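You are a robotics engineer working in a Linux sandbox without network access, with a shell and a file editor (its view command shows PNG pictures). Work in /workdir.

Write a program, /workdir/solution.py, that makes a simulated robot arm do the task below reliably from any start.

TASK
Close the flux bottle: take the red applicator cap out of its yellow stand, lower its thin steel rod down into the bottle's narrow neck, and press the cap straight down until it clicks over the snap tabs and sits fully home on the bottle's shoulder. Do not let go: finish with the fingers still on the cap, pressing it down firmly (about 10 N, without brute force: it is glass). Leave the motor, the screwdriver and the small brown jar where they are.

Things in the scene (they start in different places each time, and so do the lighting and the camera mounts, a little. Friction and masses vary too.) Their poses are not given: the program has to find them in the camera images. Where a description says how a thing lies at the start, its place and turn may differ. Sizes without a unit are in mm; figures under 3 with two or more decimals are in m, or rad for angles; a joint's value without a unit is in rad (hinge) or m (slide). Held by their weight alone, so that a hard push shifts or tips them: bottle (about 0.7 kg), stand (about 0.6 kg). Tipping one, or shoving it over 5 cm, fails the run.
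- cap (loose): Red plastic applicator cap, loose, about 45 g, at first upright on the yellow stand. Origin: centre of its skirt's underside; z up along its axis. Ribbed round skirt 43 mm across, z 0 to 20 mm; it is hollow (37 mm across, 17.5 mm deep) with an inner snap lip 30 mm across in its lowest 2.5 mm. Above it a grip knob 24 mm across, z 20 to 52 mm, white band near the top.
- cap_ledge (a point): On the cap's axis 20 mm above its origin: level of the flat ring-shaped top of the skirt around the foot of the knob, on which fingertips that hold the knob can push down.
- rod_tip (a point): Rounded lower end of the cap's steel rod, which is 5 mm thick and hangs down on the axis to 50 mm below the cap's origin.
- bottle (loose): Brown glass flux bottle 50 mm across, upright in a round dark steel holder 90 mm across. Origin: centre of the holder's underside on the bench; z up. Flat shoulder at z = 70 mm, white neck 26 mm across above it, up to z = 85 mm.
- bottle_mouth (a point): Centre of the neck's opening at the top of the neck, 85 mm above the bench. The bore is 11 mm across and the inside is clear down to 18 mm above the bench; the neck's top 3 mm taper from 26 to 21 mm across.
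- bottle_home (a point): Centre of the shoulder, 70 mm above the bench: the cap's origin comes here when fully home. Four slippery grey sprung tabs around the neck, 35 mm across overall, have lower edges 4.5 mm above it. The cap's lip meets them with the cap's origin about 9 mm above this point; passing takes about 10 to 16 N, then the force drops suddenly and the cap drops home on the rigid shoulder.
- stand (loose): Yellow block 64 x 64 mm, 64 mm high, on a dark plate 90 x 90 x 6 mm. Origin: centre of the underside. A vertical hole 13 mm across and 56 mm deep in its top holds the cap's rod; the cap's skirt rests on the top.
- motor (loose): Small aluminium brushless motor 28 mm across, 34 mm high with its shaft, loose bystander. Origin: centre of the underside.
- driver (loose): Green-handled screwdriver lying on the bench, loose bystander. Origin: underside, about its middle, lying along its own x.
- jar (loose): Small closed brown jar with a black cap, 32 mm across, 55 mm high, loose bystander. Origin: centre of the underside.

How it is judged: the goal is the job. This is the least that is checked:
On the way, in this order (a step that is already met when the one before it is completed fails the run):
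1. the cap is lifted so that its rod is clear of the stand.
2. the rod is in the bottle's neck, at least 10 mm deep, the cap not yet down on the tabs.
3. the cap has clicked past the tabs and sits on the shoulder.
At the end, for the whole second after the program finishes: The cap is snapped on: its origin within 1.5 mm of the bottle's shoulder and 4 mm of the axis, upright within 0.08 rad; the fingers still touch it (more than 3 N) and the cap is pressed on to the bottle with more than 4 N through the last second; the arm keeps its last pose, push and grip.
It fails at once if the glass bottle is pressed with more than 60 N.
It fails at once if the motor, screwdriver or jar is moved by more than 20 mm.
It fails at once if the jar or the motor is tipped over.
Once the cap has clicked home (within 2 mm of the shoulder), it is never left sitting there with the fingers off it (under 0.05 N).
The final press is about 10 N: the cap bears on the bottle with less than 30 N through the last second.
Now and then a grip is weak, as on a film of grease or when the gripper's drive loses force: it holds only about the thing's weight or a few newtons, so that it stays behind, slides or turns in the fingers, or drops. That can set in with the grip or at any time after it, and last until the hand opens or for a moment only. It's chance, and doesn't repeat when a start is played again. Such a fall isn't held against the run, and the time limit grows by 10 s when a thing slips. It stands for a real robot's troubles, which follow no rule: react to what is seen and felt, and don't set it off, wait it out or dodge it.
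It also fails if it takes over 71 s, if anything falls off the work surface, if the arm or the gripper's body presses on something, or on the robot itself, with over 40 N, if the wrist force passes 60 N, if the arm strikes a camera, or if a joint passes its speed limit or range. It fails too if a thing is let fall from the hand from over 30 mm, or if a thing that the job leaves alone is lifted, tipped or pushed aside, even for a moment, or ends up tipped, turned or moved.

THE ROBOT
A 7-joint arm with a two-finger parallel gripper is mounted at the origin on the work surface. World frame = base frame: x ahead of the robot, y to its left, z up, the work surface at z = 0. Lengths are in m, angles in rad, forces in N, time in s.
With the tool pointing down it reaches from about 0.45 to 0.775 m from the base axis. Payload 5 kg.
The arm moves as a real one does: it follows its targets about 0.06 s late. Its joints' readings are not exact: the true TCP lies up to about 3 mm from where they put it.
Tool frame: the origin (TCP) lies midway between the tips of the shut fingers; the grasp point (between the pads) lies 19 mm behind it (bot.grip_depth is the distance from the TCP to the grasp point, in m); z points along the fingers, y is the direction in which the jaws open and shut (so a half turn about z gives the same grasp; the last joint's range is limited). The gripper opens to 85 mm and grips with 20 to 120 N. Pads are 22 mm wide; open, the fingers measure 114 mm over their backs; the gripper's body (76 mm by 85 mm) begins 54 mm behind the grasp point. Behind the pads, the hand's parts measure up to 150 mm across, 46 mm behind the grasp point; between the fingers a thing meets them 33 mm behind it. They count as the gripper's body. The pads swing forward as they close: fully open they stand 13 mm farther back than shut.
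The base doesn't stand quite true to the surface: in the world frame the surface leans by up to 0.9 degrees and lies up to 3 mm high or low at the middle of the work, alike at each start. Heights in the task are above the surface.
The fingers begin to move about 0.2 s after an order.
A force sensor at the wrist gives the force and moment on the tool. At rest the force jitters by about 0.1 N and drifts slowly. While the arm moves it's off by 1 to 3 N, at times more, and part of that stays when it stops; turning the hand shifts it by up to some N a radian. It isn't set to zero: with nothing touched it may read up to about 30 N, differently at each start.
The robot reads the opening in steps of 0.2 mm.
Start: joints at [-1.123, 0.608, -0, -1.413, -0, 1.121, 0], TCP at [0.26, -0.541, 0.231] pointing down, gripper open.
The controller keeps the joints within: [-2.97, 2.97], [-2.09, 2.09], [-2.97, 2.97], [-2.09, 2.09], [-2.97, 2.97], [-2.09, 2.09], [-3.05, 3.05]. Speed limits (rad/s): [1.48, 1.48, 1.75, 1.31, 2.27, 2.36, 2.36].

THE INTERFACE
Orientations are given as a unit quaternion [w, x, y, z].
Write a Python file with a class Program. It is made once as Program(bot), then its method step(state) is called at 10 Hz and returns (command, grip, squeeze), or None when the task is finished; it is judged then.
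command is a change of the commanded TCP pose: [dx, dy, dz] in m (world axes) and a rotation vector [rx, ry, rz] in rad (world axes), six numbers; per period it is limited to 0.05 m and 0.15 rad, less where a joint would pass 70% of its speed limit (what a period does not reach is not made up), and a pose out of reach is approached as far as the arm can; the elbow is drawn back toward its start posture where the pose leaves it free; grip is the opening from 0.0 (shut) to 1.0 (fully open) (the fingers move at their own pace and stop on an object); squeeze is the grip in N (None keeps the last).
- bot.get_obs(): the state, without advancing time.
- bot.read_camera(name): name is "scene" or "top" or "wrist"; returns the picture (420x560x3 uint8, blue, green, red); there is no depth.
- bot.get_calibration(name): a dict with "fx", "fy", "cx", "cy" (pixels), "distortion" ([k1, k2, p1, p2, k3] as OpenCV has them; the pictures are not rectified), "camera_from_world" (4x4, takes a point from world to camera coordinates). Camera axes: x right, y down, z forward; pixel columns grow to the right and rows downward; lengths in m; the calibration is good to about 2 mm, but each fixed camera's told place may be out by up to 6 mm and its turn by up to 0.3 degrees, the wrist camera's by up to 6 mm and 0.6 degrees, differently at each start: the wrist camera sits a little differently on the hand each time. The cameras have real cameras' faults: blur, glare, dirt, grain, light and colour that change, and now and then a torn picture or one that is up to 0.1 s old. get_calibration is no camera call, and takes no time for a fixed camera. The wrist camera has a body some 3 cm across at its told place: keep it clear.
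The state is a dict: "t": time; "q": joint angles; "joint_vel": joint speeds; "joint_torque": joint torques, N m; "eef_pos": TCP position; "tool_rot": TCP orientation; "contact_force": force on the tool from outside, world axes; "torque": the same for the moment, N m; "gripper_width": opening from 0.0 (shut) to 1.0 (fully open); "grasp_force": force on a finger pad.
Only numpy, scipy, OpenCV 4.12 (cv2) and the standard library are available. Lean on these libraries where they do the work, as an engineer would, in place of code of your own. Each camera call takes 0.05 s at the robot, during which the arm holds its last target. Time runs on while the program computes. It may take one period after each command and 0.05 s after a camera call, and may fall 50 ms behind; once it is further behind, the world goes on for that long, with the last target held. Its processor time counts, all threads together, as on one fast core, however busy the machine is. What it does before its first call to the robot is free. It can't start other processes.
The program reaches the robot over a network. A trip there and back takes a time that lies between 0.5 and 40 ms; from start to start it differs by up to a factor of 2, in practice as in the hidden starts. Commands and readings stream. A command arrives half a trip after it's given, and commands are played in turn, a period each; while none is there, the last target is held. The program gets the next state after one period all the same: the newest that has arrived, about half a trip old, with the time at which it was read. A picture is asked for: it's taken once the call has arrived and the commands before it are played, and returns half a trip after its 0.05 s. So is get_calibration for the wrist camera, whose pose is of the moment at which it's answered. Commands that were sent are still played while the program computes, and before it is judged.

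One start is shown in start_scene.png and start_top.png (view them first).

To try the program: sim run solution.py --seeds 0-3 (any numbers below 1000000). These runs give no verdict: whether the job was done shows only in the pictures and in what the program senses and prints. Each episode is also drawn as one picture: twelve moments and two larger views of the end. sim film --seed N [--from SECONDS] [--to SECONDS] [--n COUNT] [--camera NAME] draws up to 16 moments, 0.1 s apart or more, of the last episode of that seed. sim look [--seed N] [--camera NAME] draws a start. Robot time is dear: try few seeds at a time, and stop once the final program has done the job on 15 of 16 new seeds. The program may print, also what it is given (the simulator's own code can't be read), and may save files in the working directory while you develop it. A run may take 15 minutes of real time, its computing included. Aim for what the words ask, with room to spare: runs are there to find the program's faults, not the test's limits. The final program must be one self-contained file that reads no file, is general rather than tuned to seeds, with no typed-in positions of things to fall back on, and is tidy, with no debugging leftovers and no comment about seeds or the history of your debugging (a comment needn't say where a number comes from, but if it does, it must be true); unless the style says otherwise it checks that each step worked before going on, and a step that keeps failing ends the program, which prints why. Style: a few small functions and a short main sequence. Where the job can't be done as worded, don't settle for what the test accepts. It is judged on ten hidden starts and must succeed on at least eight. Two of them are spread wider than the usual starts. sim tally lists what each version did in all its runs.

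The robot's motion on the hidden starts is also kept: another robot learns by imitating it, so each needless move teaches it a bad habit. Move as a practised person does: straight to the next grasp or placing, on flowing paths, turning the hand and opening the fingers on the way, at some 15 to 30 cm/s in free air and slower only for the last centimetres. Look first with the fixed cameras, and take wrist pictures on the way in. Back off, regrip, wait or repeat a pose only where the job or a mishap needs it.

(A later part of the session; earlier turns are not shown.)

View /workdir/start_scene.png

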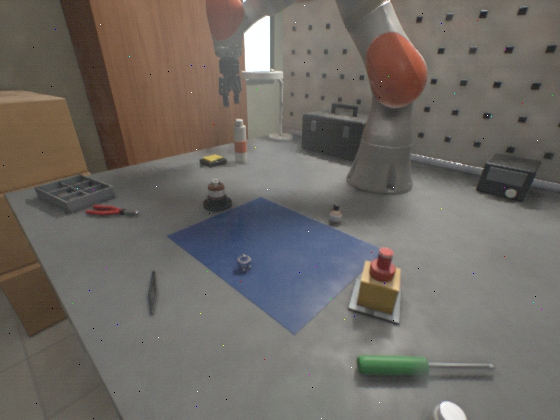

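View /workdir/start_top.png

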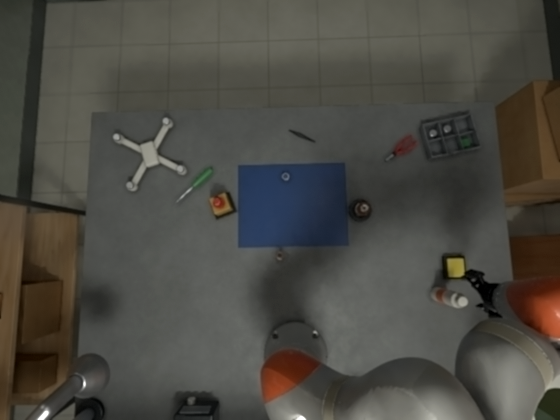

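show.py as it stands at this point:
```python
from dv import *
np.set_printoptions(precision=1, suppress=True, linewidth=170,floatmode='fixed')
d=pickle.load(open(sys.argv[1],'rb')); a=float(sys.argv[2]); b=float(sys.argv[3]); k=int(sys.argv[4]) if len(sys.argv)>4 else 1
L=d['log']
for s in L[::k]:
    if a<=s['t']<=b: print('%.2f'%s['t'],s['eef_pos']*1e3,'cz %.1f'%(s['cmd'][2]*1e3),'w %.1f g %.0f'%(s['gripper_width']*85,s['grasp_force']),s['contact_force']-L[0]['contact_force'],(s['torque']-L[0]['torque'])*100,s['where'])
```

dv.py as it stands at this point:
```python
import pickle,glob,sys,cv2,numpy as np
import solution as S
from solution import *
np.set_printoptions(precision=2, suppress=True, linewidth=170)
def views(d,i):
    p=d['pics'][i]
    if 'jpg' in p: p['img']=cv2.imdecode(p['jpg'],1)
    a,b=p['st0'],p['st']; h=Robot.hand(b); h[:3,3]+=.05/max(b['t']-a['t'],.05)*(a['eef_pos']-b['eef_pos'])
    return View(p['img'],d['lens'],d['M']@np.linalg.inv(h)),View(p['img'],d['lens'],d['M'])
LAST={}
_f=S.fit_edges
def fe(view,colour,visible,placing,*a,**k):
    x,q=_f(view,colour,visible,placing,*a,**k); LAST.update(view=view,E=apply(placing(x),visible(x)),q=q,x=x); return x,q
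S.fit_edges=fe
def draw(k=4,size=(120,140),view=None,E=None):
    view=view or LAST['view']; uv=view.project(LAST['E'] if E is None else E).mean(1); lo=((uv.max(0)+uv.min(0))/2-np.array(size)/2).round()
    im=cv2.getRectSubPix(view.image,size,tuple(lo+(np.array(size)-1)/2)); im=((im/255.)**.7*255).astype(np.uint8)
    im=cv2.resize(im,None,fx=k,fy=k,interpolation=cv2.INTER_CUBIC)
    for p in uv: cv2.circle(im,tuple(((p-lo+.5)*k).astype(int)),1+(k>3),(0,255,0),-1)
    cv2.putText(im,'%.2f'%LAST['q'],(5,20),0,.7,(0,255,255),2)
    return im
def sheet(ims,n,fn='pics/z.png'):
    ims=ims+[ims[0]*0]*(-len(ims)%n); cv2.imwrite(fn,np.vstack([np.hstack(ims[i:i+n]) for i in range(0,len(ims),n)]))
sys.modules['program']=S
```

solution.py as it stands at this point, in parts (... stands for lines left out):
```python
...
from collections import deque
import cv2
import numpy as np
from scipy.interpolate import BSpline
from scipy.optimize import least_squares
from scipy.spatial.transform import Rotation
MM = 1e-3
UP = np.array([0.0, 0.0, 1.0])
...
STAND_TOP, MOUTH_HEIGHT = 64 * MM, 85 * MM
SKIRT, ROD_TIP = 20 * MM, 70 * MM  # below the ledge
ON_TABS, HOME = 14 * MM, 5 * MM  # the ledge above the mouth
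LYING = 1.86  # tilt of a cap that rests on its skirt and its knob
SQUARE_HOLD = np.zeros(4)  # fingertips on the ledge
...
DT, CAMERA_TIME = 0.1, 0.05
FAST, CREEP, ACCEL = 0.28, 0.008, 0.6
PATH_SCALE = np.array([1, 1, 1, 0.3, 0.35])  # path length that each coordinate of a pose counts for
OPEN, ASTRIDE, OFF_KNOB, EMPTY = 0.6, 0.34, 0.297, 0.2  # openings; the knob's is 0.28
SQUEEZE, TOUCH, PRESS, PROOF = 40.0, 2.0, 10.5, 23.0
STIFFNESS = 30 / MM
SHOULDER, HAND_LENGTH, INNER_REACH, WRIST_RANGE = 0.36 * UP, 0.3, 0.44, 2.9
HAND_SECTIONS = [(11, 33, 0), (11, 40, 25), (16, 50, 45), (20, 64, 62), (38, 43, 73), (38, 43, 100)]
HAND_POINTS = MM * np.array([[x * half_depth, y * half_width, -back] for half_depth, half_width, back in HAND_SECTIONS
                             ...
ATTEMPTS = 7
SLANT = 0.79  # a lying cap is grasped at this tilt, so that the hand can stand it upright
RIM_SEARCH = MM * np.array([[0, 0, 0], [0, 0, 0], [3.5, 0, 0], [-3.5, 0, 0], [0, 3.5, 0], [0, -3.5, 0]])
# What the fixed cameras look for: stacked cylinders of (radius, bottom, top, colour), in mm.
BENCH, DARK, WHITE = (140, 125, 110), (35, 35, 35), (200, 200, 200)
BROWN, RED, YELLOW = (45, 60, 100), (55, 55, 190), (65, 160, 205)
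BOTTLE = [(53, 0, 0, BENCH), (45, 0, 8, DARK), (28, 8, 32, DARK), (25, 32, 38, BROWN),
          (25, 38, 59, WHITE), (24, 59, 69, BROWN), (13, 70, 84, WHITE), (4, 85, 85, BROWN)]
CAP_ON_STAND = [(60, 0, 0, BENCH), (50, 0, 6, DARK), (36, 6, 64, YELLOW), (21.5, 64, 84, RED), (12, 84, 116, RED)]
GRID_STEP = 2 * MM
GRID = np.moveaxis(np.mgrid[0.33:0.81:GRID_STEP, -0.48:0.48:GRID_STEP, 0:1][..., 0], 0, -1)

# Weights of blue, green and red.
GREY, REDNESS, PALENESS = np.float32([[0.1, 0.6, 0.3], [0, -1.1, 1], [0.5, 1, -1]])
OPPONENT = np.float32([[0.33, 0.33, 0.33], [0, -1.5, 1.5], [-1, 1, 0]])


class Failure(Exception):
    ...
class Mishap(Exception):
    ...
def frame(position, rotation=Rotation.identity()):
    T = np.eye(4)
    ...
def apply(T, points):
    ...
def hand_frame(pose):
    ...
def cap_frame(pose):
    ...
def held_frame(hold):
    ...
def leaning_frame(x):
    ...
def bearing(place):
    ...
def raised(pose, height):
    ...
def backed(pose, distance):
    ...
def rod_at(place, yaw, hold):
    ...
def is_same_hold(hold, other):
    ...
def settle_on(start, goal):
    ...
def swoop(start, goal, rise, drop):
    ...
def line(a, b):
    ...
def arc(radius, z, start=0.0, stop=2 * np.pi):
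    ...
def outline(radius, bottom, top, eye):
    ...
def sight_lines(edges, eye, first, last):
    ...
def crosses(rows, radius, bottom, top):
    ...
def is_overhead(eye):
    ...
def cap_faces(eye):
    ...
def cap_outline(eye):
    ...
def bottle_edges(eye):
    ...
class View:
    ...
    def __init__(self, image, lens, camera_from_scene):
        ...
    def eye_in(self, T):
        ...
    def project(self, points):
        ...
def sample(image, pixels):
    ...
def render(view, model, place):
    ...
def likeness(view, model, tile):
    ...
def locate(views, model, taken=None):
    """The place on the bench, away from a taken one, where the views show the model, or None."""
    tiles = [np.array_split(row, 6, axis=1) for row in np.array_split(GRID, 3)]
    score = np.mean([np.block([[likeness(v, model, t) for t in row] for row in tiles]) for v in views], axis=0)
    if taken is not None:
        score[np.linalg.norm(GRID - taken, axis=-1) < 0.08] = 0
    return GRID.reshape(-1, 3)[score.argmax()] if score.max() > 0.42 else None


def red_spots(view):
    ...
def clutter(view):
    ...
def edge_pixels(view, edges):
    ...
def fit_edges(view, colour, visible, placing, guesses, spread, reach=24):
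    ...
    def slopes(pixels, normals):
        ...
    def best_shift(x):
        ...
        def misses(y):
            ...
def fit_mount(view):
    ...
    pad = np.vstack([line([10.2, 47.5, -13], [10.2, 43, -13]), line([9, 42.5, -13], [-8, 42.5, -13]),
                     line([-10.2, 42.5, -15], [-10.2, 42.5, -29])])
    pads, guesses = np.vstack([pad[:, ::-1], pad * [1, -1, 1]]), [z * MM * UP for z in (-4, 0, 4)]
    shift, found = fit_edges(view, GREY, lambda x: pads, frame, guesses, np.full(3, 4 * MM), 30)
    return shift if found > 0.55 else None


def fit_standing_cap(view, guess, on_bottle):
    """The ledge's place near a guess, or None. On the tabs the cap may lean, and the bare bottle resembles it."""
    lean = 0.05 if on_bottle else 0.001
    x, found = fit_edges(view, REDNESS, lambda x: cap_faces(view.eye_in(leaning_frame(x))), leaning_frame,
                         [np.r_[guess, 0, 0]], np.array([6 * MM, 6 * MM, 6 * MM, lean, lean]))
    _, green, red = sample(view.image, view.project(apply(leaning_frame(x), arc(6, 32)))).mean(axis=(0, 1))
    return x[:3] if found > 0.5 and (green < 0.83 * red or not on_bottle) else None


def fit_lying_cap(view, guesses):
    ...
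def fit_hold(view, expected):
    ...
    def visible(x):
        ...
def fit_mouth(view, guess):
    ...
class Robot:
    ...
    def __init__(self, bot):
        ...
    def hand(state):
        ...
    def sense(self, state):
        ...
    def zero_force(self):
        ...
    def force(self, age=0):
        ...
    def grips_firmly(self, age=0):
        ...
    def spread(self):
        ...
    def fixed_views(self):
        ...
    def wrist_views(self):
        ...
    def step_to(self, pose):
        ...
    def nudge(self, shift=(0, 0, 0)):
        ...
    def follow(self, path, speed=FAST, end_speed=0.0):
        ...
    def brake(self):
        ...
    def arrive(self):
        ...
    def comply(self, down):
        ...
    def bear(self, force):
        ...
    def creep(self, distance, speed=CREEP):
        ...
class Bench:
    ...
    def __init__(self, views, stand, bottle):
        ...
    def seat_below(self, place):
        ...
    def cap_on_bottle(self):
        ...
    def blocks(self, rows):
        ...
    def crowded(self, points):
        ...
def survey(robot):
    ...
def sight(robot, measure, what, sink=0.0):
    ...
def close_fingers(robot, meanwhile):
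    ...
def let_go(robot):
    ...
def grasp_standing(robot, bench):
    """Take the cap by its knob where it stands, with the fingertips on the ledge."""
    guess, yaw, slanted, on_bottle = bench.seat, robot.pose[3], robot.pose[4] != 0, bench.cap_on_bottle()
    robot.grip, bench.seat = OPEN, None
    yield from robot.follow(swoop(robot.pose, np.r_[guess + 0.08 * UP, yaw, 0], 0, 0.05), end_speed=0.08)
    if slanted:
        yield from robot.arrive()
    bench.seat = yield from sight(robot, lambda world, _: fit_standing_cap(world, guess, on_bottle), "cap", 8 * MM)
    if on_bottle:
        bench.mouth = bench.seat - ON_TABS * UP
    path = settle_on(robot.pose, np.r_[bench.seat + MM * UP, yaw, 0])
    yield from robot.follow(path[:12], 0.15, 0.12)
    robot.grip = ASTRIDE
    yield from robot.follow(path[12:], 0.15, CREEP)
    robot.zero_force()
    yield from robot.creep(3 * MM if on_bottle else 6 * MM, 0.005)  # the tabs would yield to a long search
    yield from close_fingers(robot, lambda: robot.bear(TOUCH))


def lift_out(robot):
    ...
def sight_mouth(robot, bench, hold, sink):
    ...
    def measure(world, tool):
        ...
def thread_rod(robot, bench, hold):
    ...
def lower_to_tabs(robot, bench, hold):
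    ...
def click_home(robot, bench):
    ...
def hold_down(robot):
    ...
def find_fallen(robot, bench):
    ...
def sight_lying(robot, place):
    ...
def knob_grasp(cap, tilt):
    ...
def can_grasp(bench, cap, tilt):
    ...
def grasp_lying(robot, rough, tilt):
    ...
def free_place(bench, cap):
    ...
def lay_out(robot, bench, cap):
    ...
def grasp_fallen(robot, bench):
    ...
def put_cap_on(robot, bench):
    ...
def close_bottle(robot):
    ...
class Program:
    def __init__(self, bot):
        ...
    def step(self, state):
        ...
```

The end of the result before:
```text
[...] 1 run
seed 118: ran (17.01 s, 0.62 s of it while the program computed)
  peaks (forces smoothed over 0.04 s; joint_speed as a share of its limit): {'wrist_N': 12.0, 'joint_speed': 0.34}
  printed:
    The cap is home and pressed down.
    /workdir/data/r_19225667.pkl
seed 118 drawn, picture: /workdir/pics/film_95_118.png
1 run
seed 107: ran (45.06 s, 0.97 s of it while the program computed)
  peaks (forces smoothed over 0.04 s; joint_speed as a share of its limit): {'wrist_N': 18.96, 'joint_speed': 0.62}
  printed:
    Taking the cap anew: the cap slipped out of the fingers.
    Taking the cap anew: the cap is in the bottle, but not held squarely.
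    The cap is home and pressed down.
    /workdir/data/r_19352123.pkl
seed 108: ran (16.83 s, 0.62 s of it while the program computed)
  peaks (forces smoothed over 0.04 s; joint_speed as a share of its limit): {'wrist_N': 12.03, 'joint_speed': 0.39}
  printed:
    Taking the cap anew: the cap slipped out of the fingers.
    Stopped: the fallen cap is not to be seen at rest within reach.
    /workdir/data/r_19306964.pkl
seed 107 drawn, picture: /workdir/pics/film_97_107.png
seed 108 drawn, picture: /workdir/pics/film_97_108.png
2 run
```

```bash
cd /workdir; python3 show.py data/r_19225667.pkl 13 18 | cut -c1-130
```

View /workdir/pics/film_97_108.png

```text
13.00 [502.3 218.5  91.7] cz 91.4 w 23.9 g 3 [ 0.0 -0.8  7.3] [-10.5   4.4   2.7] click_home/bear/comply/nudge
13.10 [502.3 218.5  91.6] cz 91.4 w 23.9 g 3 [ 0.1 -0.8  7.4] [-10.1   2.8   3.3] click_home/bear/comply/nudge
13.20 [502.3 218.5  91.6] cz 91.3 w 23.9 g 3 [ 0.1 -0.7  7.3] [-9.6  3.1  2.3] click_home/bear/comply/nudge
13.30 [502.3 218.5  91.6] cz 91.3 w 23.9 g 3 [-0.1 -0.6  7.3] [-8.9  2.7  2.2] click_home/bear/comply/nudge
13.40 [502.3 218.5  91.5] cz 91.2 w 23.9 g 3 [ 0.1 -0.6  7.4] [-9.9  3.2  1.8] click_home/bear/comply/nudge
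13.50 [502.3 218.5  91.5] cz 91.2 w 23.9 g 3 [ 0.0 -0.7  7.5] [-9.0  3.6  2.7] click_home/bear/comply/nudge
13.60 [502.3 218.5  91.4] cz 91.1 w 23.9 g 3 [-0.1 -0.6  7.0] [-6.7  3.8  2.6] click_home/bear/comply/nudge
13.70 [502.3 218.5  91.4] cz 91.1 w 23.9 g 3 [-0.0 -0.6  7.2] [-7.0  4.3  2.5] click_home/bear/comply/nudge
13.80 [502.3 218.5  91.3] cz 91.0 w 23.9 g 4 [-0.0 -0.6  7.6] [-8.8  5.8  1.8] click_home/bear/comply/nudge
13.90 [502.3 218.5  91.3] cz 91.0 w 23.9 g 4 [-0.2 -0.7  7.4] [-7.5  4.7  1.7] click_home/bear/comply/nudge
14.00 [502.3 218.5  91.2] cz 90.9 w 23.9 g 4 [-0.1 -0.5  7.2] [-6.6  3.5  1.7] click_home/bear/comply/nudge
14.10 [502.3 218.5  91.2] cz 90.9 w 23.9 g 4 [-0.0 -0.5  7.2] [-7.2  3.3  1.1] click_home/bear/comply/nudge
14.20 [502.3 218.5  91.1] cz 90.8 w 23.9 g 4 [-0.1 -0.5  7.3] [-6.7  4.4  1.5] click_home/bear/comply/nudge
14.30 [502.3 218.5  91.1] cz 90.8 w 23.9 g 4 [-0.3 -0.7  7.5] [-6.7  4.8  3.5] click_home/bear/comply/nudge
14.40 [502.3 218.5  91.0] cz 90.7 w 23.9 g 4 [-0.1 -0.5  7.3] [-6.4  5.4  2.4] click_home/bear/comply/nudge
14.50 [502.3 218.5  91.0] cz 90.6 w 23.9 g 4 [ 0.2 -0.6  7.0] [-6.6  4.5  2.8] click_home/bear/comply/nudge
14.60 [502.3 218.5  90.9] cz 90.6 w 23.9 g 4 [-0.1 -0.4  7.3] [-6.5  6.5  2.5] click_home/bear/comply/nudge
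14.70 [502.3 218.5  90.9] cz 90.6 w 23.9 g 4 [-0.0 -0.6  7.6] [-6.7  7.3  2.6] click_home/bear/comply/nudge
14.80 [502.3 218.5  90.8] cz 90.5 w 23.9 g 4 [ 0.1 -0.4  7.5] [-6.5  8.3  3.5] click_home/bear/comply/nudge
14.90 [502.3 218.5  90.8] cz 90.5 w 23.9 g 4 [-0.1 -0.7  7.8] [-9.2 11.2  2.9] click_home/bear/comply/nudge
15.00 [502.3 218.5  90.7] cz 90.4 w 23.9 g 4 [ 0.0 -0.4  8.1] [-9.7 11.4  4.0] hold_down/bear/comply/nudge
15.10 [502.3 218.5  90.7] cz 90.4 w 23.9 g 4 [-0.2 -0.6  7.5] [-6.7  8.9  3.7] hold_down/bear/comply/nudge
15.20 [502.3 218.5  90.6] cz 90.3 w 23.9 g 4 [-0.2 -0.8  7.7] [-8.1 13.5  3.4] hold_down/bear/comply/nudge
15.30 [502.3 218.5  90.6] cz 90.3 w 23.9 g 4 [-0.2 -0.5  8.1] [-7.7 11.3  3.7] hold_down/bear/comply/nudge
15.40 [502.3 218.5  90.6] cz 90.3 w 23.9 g 4 [ 0.0 -0.6  8.5] [-10.1  15.4   2.0] hold_down/bear/comply/nudge
15.50 [502.3 218.5  90.6] cz 90.3 w 23.9 g 4 [-0.4 -0.9  9.3] [-12.8  20.8   4.2] hold_down/bear/comply/nudge
15.60 [502.3 218.5  90.5] cz 90.2 w 23.9 g 5 [-0.5 -0.8  9.6] [-11.3  22.1   5.2] hold_down/bear/comply/nudge
15.70 [502.3 218.5  90.5] cz 90.2 w 23.9 g 5 [-0.7 -1.0  9.8] [-14.7  23.0   3.7]
```

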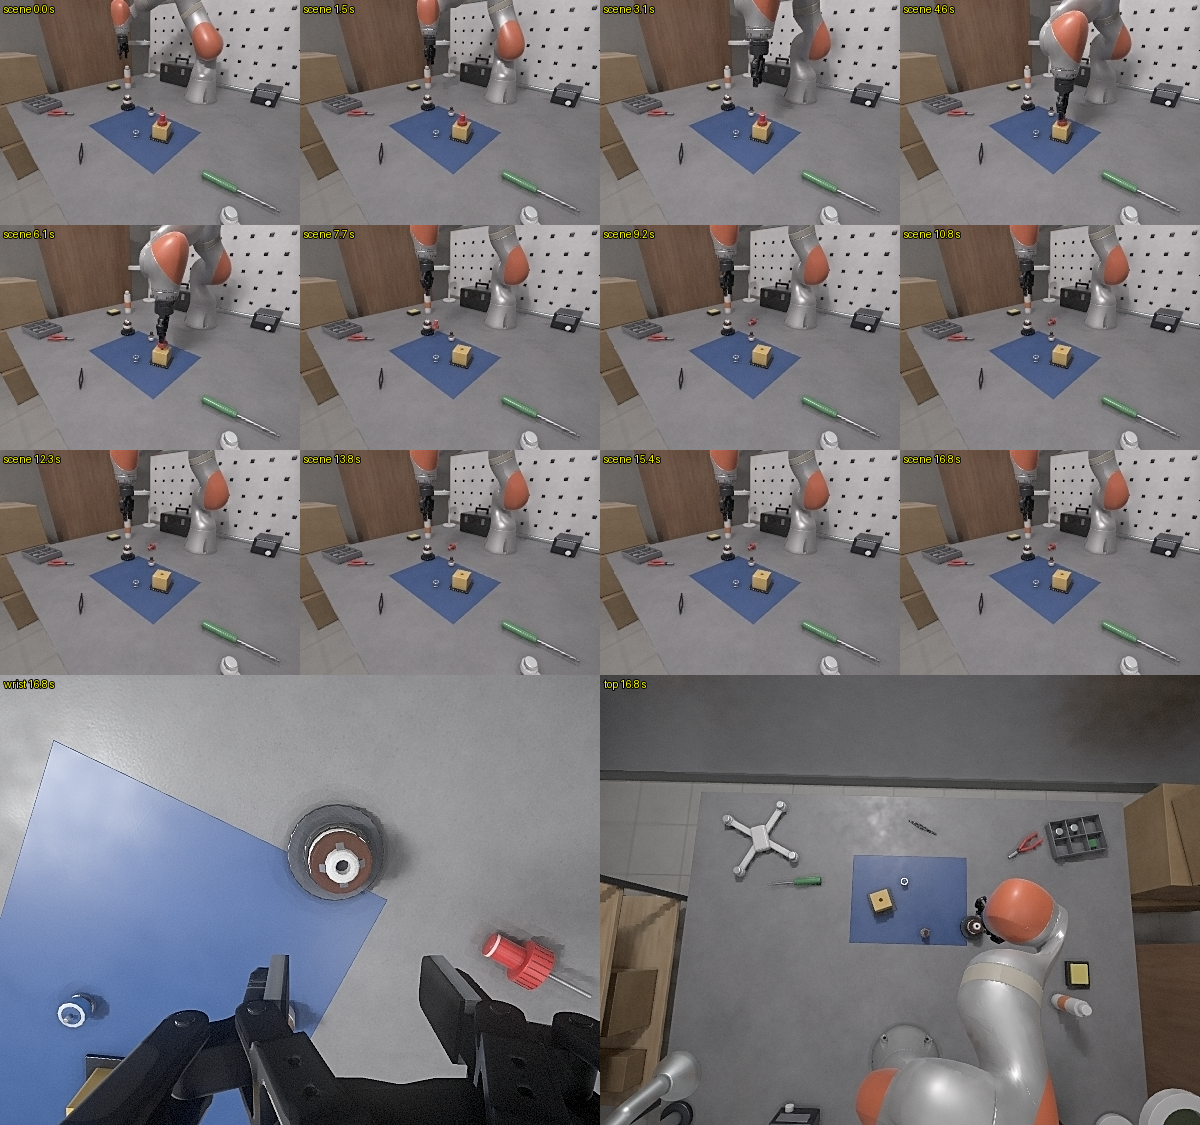

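```bash
cd /workdir; python3 - <<'E'
s=open('solution.py').read()
def rep(a,b):
    global s
    assert a in s,a
    s=s.replace(a,b)
rep("np.mgrid[0.33:0.81:GRID_STEP","np.mgrid[0.21:0.81:GRID_STEP")
rep("0, -1)\n\n# Weights","0, -1)\nWORK_AREA = GRID[GRID[:, 0, 0] > 0.33]  # nearer the base, only a fallen cap is looked for\n\n# Weights")
rep("np.array_split(GRID, 3)","np.array_split(WORK_AREA, 3)")
rep("np.linalg.norm(GRID - taken","np.linalg.norm(WORK_AREA - taken")
rep("return GRID.reshape(-1, 3)[score.argmax()] if","return WORK_AREA.reshape(-1, 3)[score.argmax()] if")
open('solution.py','w').write(s)
E
python3 -m pyflakes solution.py 2>&1 | head; python3 - <<'E'
from dv import *
d=pickle.load(open('data/r_19306964.pkl','rb'))
def V(i):
    p=d['pics'][i]; return View(cv2.imdecode(p['jpg'],1),p['cal'],p['cal']['camera_from_world'])
n=len(d['pics']); before=[cv2.dilate(red_spots(V(i)),np.ones((7,7))) for i in (0,1)]+[0]
sc=[np.maximum(red_spots(v)-o,0) for v,o in zip([V(n-3),V(n-2),views(d,n-1)[0]],before)]; s=sum(sc); print(GRID.reshape(-1,3)[s.argmax()],s.max(),[x.max() for x in sc])
d=pickle.load(open('data/r_18721756.pkl','rb')); L=d['log']; P=np.array([s['eef_pos'] for s in L]); T=np.array([s['t'] for s in L])
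print(np.round(np.linalg.norm(np.diff(P,axis=0),axis=1)/np.diff(T)*100).astype(int)); print(np.round(P[:,2]*1e3).astype(int)); print(T[:3])
E
```

```text
[ 0.26 -0.23  0.  ] 1.2152187 [np.float32(0.5174105), np.float32(0.13838695), np.float32(0.6979201)]
[ 0  9 15 21 26 28 28 28 28 28 28 28 28 28 28 28 28 28 28 28 28 28 28 28 28 28 28 28 26 21 16 12  9  5  6 14 13 12 10  6  3  1  1  1  0  0  0  1  0  1  0  0  0  0  0  0
  2  8 14 19 22 24 27 28 28 28 28 28 28 28 25 20 15 10  7  5  6 14 11  7  3  1  1  1  1  1  1  1  1  1  1  1  1  1  1  1  1  2  7  8  8  7  5  2  1  1  1  1  1  1  1  1
  1  1  1  1  1  1  1  1  1  1  1  1  1  0  0  0  0  0  0  0  0  0  0  0]
[231 231 231 231 231 230 229 229 228 227 227 226 225 225 224 223 223 222 221 221 220 219 219 218 217 217 216 215 214 210 201 189 177 168 160 150 136 123 111 101  95  92
  91  89  88  88  87  87  86  86  85  85  85  85  85  85  85  87  96 110 129 151 171 182 187 193 199 206 212 218 224 228 230 228 224 217 209 199 186 175 168 165 164 162
 161 160 160 159 158 157 156 156 155 154 153 152 152 151 148 140 132 124 117 112 109 108 106 105 104 104 103 102 101 100 100  99  98  97  97  96  95  94  93  93  92  91
  91  91  90  90  90  90  90  90  90  90  90]
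[0.01 0.72 0.82]
```

```bash
cd /workdir; sim run solution.py --seeds 2000-2007 | grep -v drawn
```

```text
seed 2000: ran (14.48 s, 0.47 s of it while the program computed)
  peaks (forces smoothed over 0.04 s; joint_speed as a share of its limit): {'wrist_N': 11.96, 'joint_speed': 0.32}
  printed:
    The cap is home and pressed down.
seed 2001: ran (17.92 s, 0.41 s of it while the program computed)
  peaks (forces smoothed over 0.04 s; joint_speed as a share of its limit): {'wrist_N': 11.15, 'joint_speed': 0.3}
  printed:
    Taking the cap anew: the cap is in the bottle, but not held squarely.
    The cap is home and pressed down.
seed 2002: ran (14.81 s, 0.72 s of it while the program computed)
  peaks (forces smoothed over 0.04 s; joint_speed as a share of its limit): {'wrist_N': 12.01, 'joint_speed': 0.4}
  printed:
    The cap is home and pressed down.
seed 2003: ran (14.71 s, 0.61 s of it while the program computed)
  peaks (forces smoothed over 0.04 s; joint_speed as a share of its limit): {'wrist_N': 13.33, 'joint_speed': 0.34}
  printed:
    The cap is home and pressed down.
seed 2004: ran (14.25 s, 0.53 s of it while the program computed)
  peaks (forces smoothed over 0.04 s; joint_speed as a share of its limit): {'wrist_N': 12.13, 'joint_speed': 0.39}
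  printed:
    The cap is home and pressed down.
seed 2005: ran (17.0 s, 0.47 s of it while the program computed)
  peaks (forces smoothed over 0.04 s; joint_speed as a share of its limit): {'wrist_N': 12.42, 'joint_speed': 0.4}
  printed:
    The cap is home and pressed down.
seed 2006: ran (17.31 s, 0.6 s of it while the program computed)
  peaks (forces smoothed over 0.04 s; joint_speed as a share of its limit): {'wrist_N': 11.87, 'joint_speed': 0.51}
  printed:
    The cap is home and pressed down.
seed 2007: ran (15.15 s, 0.53 s of it while the program computed)
  peaks (forces smoothed over 0.04 s; joint_speed as a share of its limit): {'wrist_N': 11.13, 'joint_speed': 0.34}
  printed:
    The cap is home and pressed down.
8 run
```

```bash
cd /workdir; cat solution.py harness.txt > dev.py; sim run dev.py --seeds 2001,2005,2006 | grep -v drawn | tee out.txt; cat > t16.py <<'E'
from dv import *
import re
ims=[]
for f in re.findall(r'data/r_\d+.pkl',open('out.txt').read()):
    d=pickle.load(open(f,'rb')); print(f); w=''
    for s in d['log']:
        x='/'.join(s['where'].split('/')[:2])
        if x!=w: print('%.1f %s'%(s['t'],x),end='; '); w=x
    print()
    for n,i,r,a in d['fits']:
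        if n in('fit_mouth','fit_standing_cap'): print('  ',n,None if r is None else r*1e3)
        if n=='fit_hold': r=fit_hold(views(d,i)[1],a[0]); print('      hold',None if r is None else r*1e3,LAST['q']); ims.append(draw(3,(130,170)))
sheet(ims,5)
E
python3 t16.py
```

View /workdir/pics/z.png

```text
seed 2001: ran (14.65 s, 0.43 s of it while the program computed)
  peaks (forces smoothed over 0.04 s; joint_speed as a share of its limit): {'wrist_N': 13.15, 'joint_speed': 0.3}
  printed:
    The cap is home and pressed down.
    /workdir/data/r_19708610.pkl
seed 2005: ran (17.09 s, 0.67 s of it while the program computed)
  peaks (forces smoothed over 0.04 s; joint_speed as a share of its limit): {'wrist_N': 12.43, 'joint_speed': 0.4}
  printed:
    The cap is home and pressed down.
    /workdir/data/r_19712376.pkl
seed 2006: ran (17.51 s, 0.7 s of it while the program computed)
  peaks (forces smoothed over 0.04 s; joint_speed as a share of its limit): {'wrist_N': 12.15, 'joint_speed': 0.51}
  printed:
    The cap is home and pressed down.
    /workdir/data/r_19713455.pkl
3 run
data/r_19708610.pkl
0.0 grasp_standing/follow; 2.6 grasp_standing/sight; 2.8 grasp_standing/follow; 3.9 grasp_standing/creep; 4.5 grasp_standing/close_fingers; 4.8 lift_out/follow; 5.2 thread_rod/follow; 6.9 thread_rod/sight_mouth; 7.0 thread_rod/follow; 7.9 thread_rod/creep; 9.3 lower_to_tabs/follow; 10.2 click_home/comply; 11.9 click_home/bear; 13.0 hold_down/bear; 13.3 ; 
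   fit_standing_cap [ 564.4  -293.6    83.46]
   fit_standing_cap [ 564.25 -293.52   83.05]
   fit_mouth [624.02  64.21  84.73]
      hold [-0.11 -0.01 -0.07 -0.27] 0.691358024691358
   fit_mouth [624.02  64.1   85.23]
      hold [-0.05 -0.13  0.03  6.83] 0.654320987654321
      hold [ -0.19   0.14  -0.39 -10.59] 0.6875
data/r_19712376.pkl
0.0 grasp_standing/follow; 4.4 grasp_standing/sight; 4.5 grasp_standing/follow; 5.5 grasp_standing/creep; 6.3 grasp_standing/close_fingers; 6.6 lift_out/follow; 7.0 thread_rod/follow; 9.5 thread_rod/sight_mouth; 9.7 thread_rod/follow; 10.7 thread_rod/creep; 12.1 lower_to_tabs/follow; 13.1 click_home/comply; 14.6 click_home/bear; 15.6 hold_down/bear; 15.8 ; 
   fit_standing_cap [491.64 293.82  86.47]
   fit_standing_cap [491.64 293.8   86.78]
   fit_mouth [ 454.69 -288.1    85.27]
      hold [-0.74  0.04  0.38  8.97] 0.6575342465753424
   fit_mouth [ 454.69 -288.04   85.38]
      hold [-0.73 -0.    0.37  9.9 ] 0.7297297297297297
      hold [-1.12  0.24  0.79  3.83] 0.6266666666666667
data/r_19713455.pkl
0.0 grasp_standing/follow; 4.4 grasp_standing/sight; 4.6 grasp_standing/follow; 5.6 grasp_standing/creep; 6.4 grasp_standing/close_fingers; 6.7 lift_out/follow; 7.1 thread_rod/follow; 9.5 thread_rod/sight_mouth; 9.6 thread_rod/follow; 10.5 thread_rod/creep; 11.9 lower_to_tabs/follow; 12.9 click_home/comply; 14.7 click_home/bear; 15.7 hold_down/bear; 16.2 ; 
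   fit_standing_cap [495.77 280.58  86.73]
   fit_standing_cap [495.54 280.5   86.32]
   fit_mouth [ 655.01 -255.89   84.48]
      hold [-0.18 -0.17 -0.2   1.55] 0.7375
   fit_mouth [ 655.05 -256.09   84.18]
      hold [-0.52 -0.06  0.23  0.58] 0.6075949367088608
      hold [-0.6   0.33  0.38 -3.36] 0.6708860759493671
```

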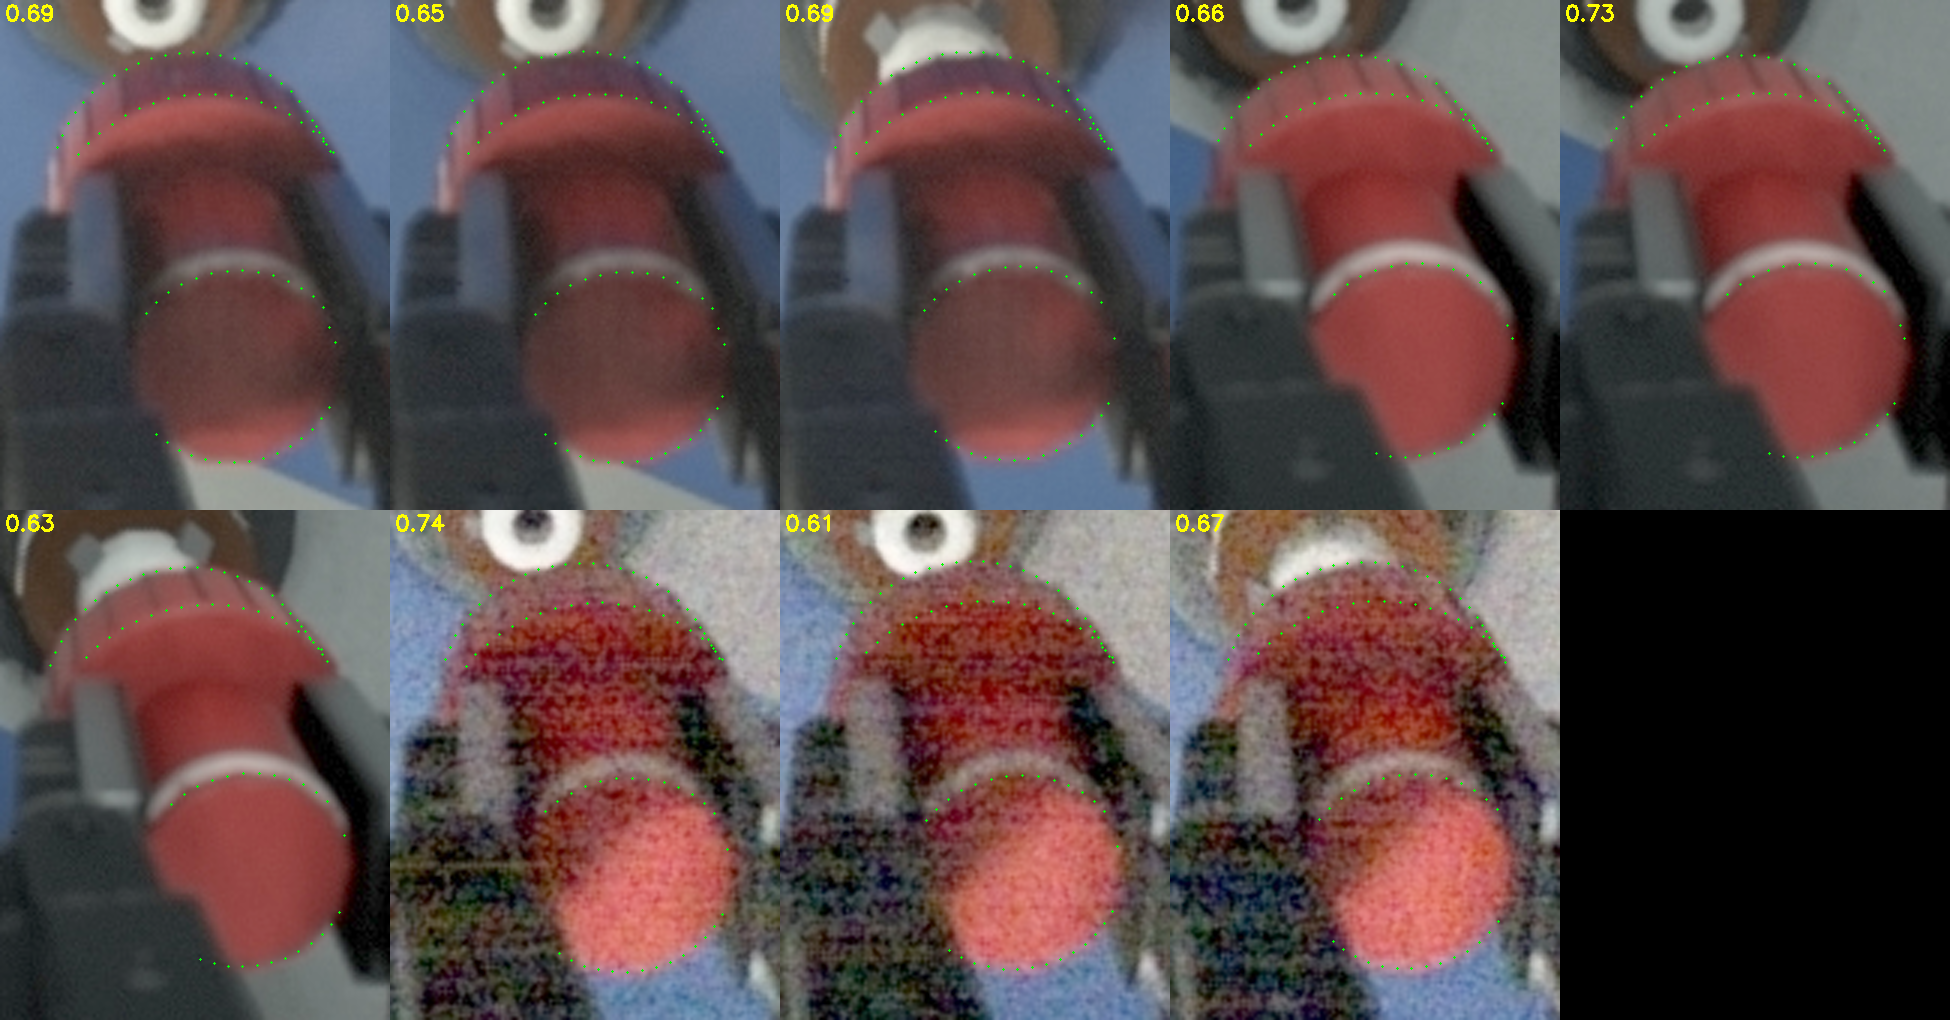

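```bash
cd /workdir; sim run solution.py --seeds 2008-2015 | tee out2.txt | grep -v drawn; grep drawn out2.txt; sim tally solution.py
```

```text
seed 2008: ran (15.01 s, 0.42 s of it while the program computed)
  peaks (forces smoothed over 0.04 s; joint_speed as a share of its limit): {'wrist_N': 11.88, 'joint_speed': 0.34}
  printed:
    The cap is home and pressed down.
seed 2009: ran (16.7 s, 0.42 s of it while the program computed)
  peaks (forces smoothed over 0.04 s; joint_speed as a share of its limit): {'wrist_N': 13.13, 'joint_speed': 0.39}
  printed:
    The cap is home and pressed down.
seed 2010: ran (14.87 s, 0.46 s of it while the program computed)
  peaks (forces smoothed over 0.04 s; joint_speed as a share of its limit): {'wrist_N': 16.62, 'joint_speed': 0.39}
  printed:
    The cap is home and pressed down.
seed 2011: ran (15.65 s, 0.82 s of it while the program computed)
  peaks (forces smoothed over 0.04 s; joint_speed as a share of its limit): {'wrist_N': 12.0, 'joint_speed': 0.36}
  printed:
    The cap is home and pressed down.
seed 2012: ran (15.34 s, 0.64 s of it while the program computed)
  peaks (forces smoothed over 0.04 s; joint_speed as a share of its limit): {'wrist_N': 24.0, 'joint_speed': 0.39}
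  printed:
    The cap is home and pressed down.
seed 2013: ran (14.82 s, 0.63 s of it while the program computed)
  peaks (forces smoothed over 0.04 s; joint_speed as a share of its limit): {'wrist_N': 16.02, 'joint_speed': 0.33}
  printed:
    The cap is home and pressed down.
seed 2014: ran (17.05 s, 0.63 s of it while the program computed)
  peaks (forces smoothed over 0.04 s; joint_speed as a share of its limit): {'wrist_N': 12.04, 'joint_speed': 0.52}
  printed:
    The cap is home and pressed down.
seed 2015: ran (15.43 s, 0.93 s of it while the program computed)
  peaks (forces smoothed over 0.04 s; joint_speed as a share of its limit): {'wrist_N': 11.21, 'joint_speed': 0.32}
  printed:
    The cap is home and pressed down.
8 run
seed 2008 drawn, picture: /workdir/pics/film_116_2008.png
seed 2009 drawn, picture: /workdir/pics/film_116_2009.png
seed 2010 drawn, picture: /workdir/pics/film_116_2010.png
seed 2011 drawn, picture: /workdir/pics/film_116_2011.png
seed 2012 drawn, picture: /workdir/pics/film_116_2012.png
seed 2013 drawn, picture: /workdir/pics/film_116_2013.png
seed 2014 drawn, picture: /workdir/pics/film_116_2014.png
seed 2015 drawn, picture: /workdir/pics/film_116_2015.png
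versions 1-7: 72 runs
version 8, dev.py: 4 runs, on seeds 1,3,9,14; peak wrist force 14 N, highest fall 12 mm, largest shift of a thing to be left alone 18 mm
version 9, dev.py: 4 runs, on seeds 1,3,9,14; peak wrist force 14 N, highest fall 10 mm, largest shift of a thing to be left alone 0 mm
version 10, devA.py: 2 runs, on seeds 102,115; peak wrist force 12 N, highest fall 6 mm, largest shift of a thing to be left alone 0 mm
version 11, devB.py: 2 runs, on seeds 101,103; peak wrist force 16 N, highest fall 0 mm, largest shift of a thing to be left alone 0 mm
version 12, devC.py: 2 runs, on seeds 114,116; peak wrist force 21 N, highest fall 0 mm, largest shift of a thing to be left alone 0 mm
version 13, devB.py: 3 runs, on seeds 104-106; peak wrist force 19 N, highest fall 84 mm, largest shift of a thing to be left alone 6 mm
version 14, devA.py: 4 runs, on seeds 107-110; peak wrist force 58 N, highest fall 104 mm, largest shift of a thing to be left alone 24 mm
version 15, devC.py: 1 runs, on seeds 117; peak wrist force 11 N, highest fall 3 mm, largest shift of a thing to be left alone 0 mm
version 16, devB.py: 1 runs, on seeds 118; peak wrist force 12 N, highest fall 0 mm, largest shift of a thing to be left alone 0 mm
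version 17, devA.py: 2 runs, on seeds 107-108; peak wrist force 19 N, highest fall 104 mm, largest shift of a thing to be left alone 0 mm
version 18, solution.py as it stands: 16 runs, on seeds 2000-2015; peak wrist force 24 N, highest fall 0 mm, largest shift of a thing to be left alone 0 mm
version 19, dev.py: 3 runs, on seeds 2001,2005-2006; peak wrist force 13 N, highest fall 0 mm, largest shift of a thing to be left alone 0 mm
```

View /workdir/pics/film_116_2012.png

```bash
cd /workdir && sim tally | tail -40; wc -l solution.py
```

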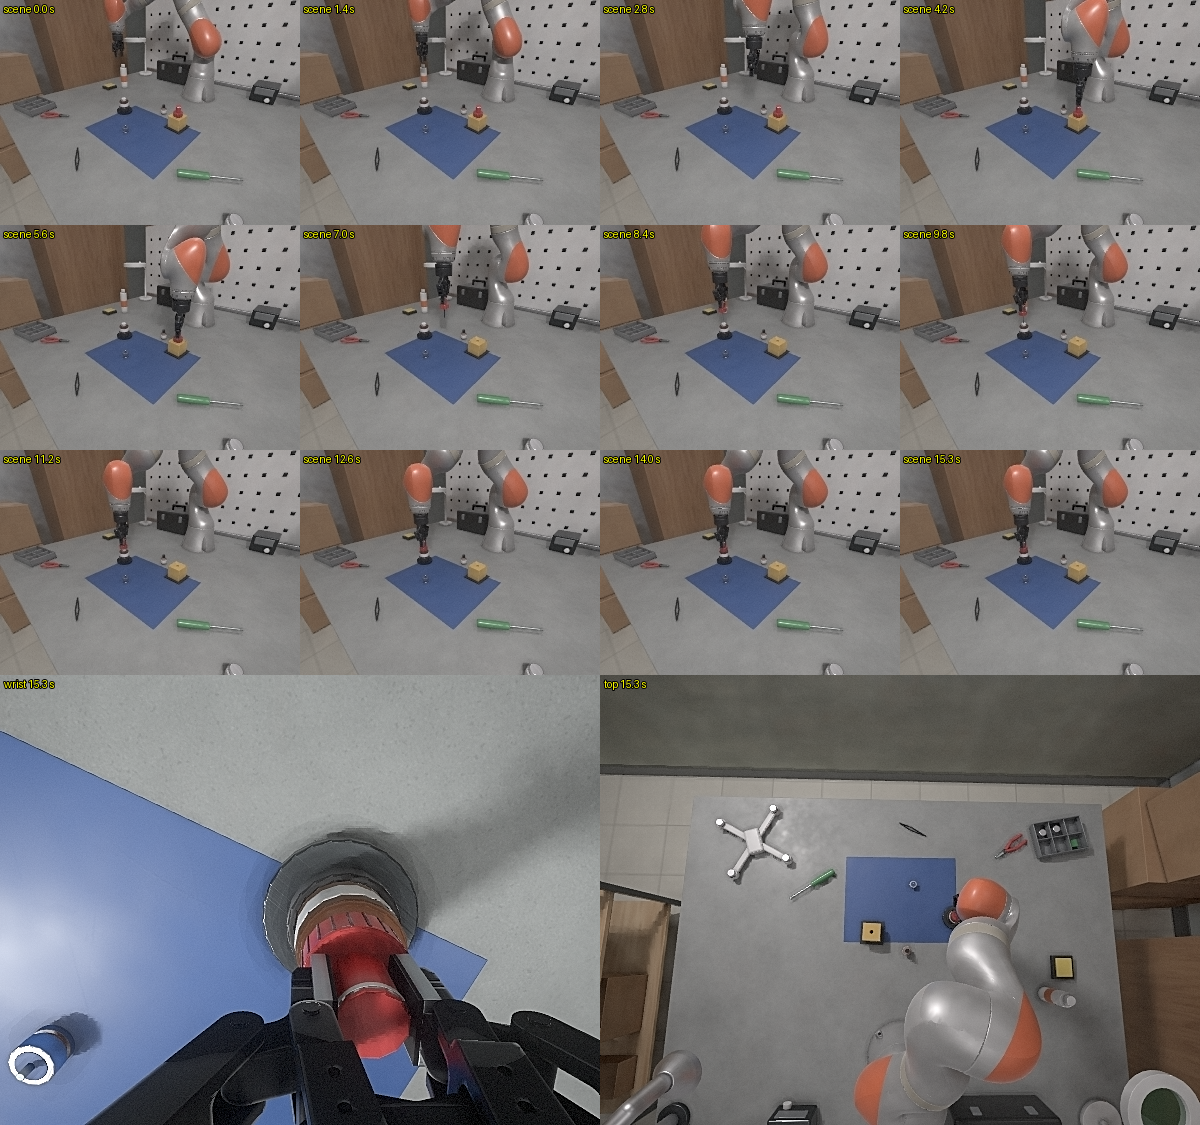

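```text
versions 1-7: 72 runs
version 8, dev.py: 4 runs, on seeds 1,3,9,14; peak wrist force 14 N, highest fall 12 mm, largest shift of a thing to be left alone 18 mm
version 9, dev.py: 4 runs, on seeds 1,3,9,14; peak wrist force 14 N, highest fall 10 mm, largest shift of a thing to be left alone 0 mm
version 10, devA.py: 2 runs, on seeds 102,115; peak wrist force 12 N, highest fall 6 mm, largest shift of a thing to be left alone 0 mm
version 11, devB.py: 2 runs, on seeds 101,103; peak wrist force 16 N, highest fall 0 mm, largest shift of a thing to be left alone 0 mm
version 12, devC.py: 2 runs, on seeds 114,116; peak wrist force 21 N, highest fall 0 mm, largest shift of a thing to be left alone 0 mm
version 13, devB.py: 3 runs, on seeds 104-106; peak wrist force 19 N, highest fall 84 mm, largest shift of a thing to be left alone 6 mm
version 14, devA.py: 4 runs, on seeds 107-110; peak wrist force 58 N, highest fall 104 mm, largest shift of a thing to be left alone 24 mm
version 15, devC.py: 1 runs, on seeds 117; peak wrist force 11 N, highest fall 3 mm, largest shift of a thing to be left alone 0 mm
version 16, devB.py: 1 runs, on seeds 118; peak wrist force 12 N, highest fall 0 mm, largest shift of a thing to be left alone 0 mm
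version 17, devA.py: 2 runs, on seeds 107-108; peak wrist force 19 N, highest fall 104 mm, largest shift of a thing to be left alone 0 mm
version 18, solution.py as it stands: 16 runs, on seeds 2000-2015; peak wrist force 24 N, highest fall 0 mm, largest shift of a thing to be left alone 0 mm
version 19, dev.py: 3 runs, on seeds 2001,2005-2006; peak wrist force 13 N, highest fall 0 mm, largest shift of a thing to be left alone 0 mm
825 solution.py
```

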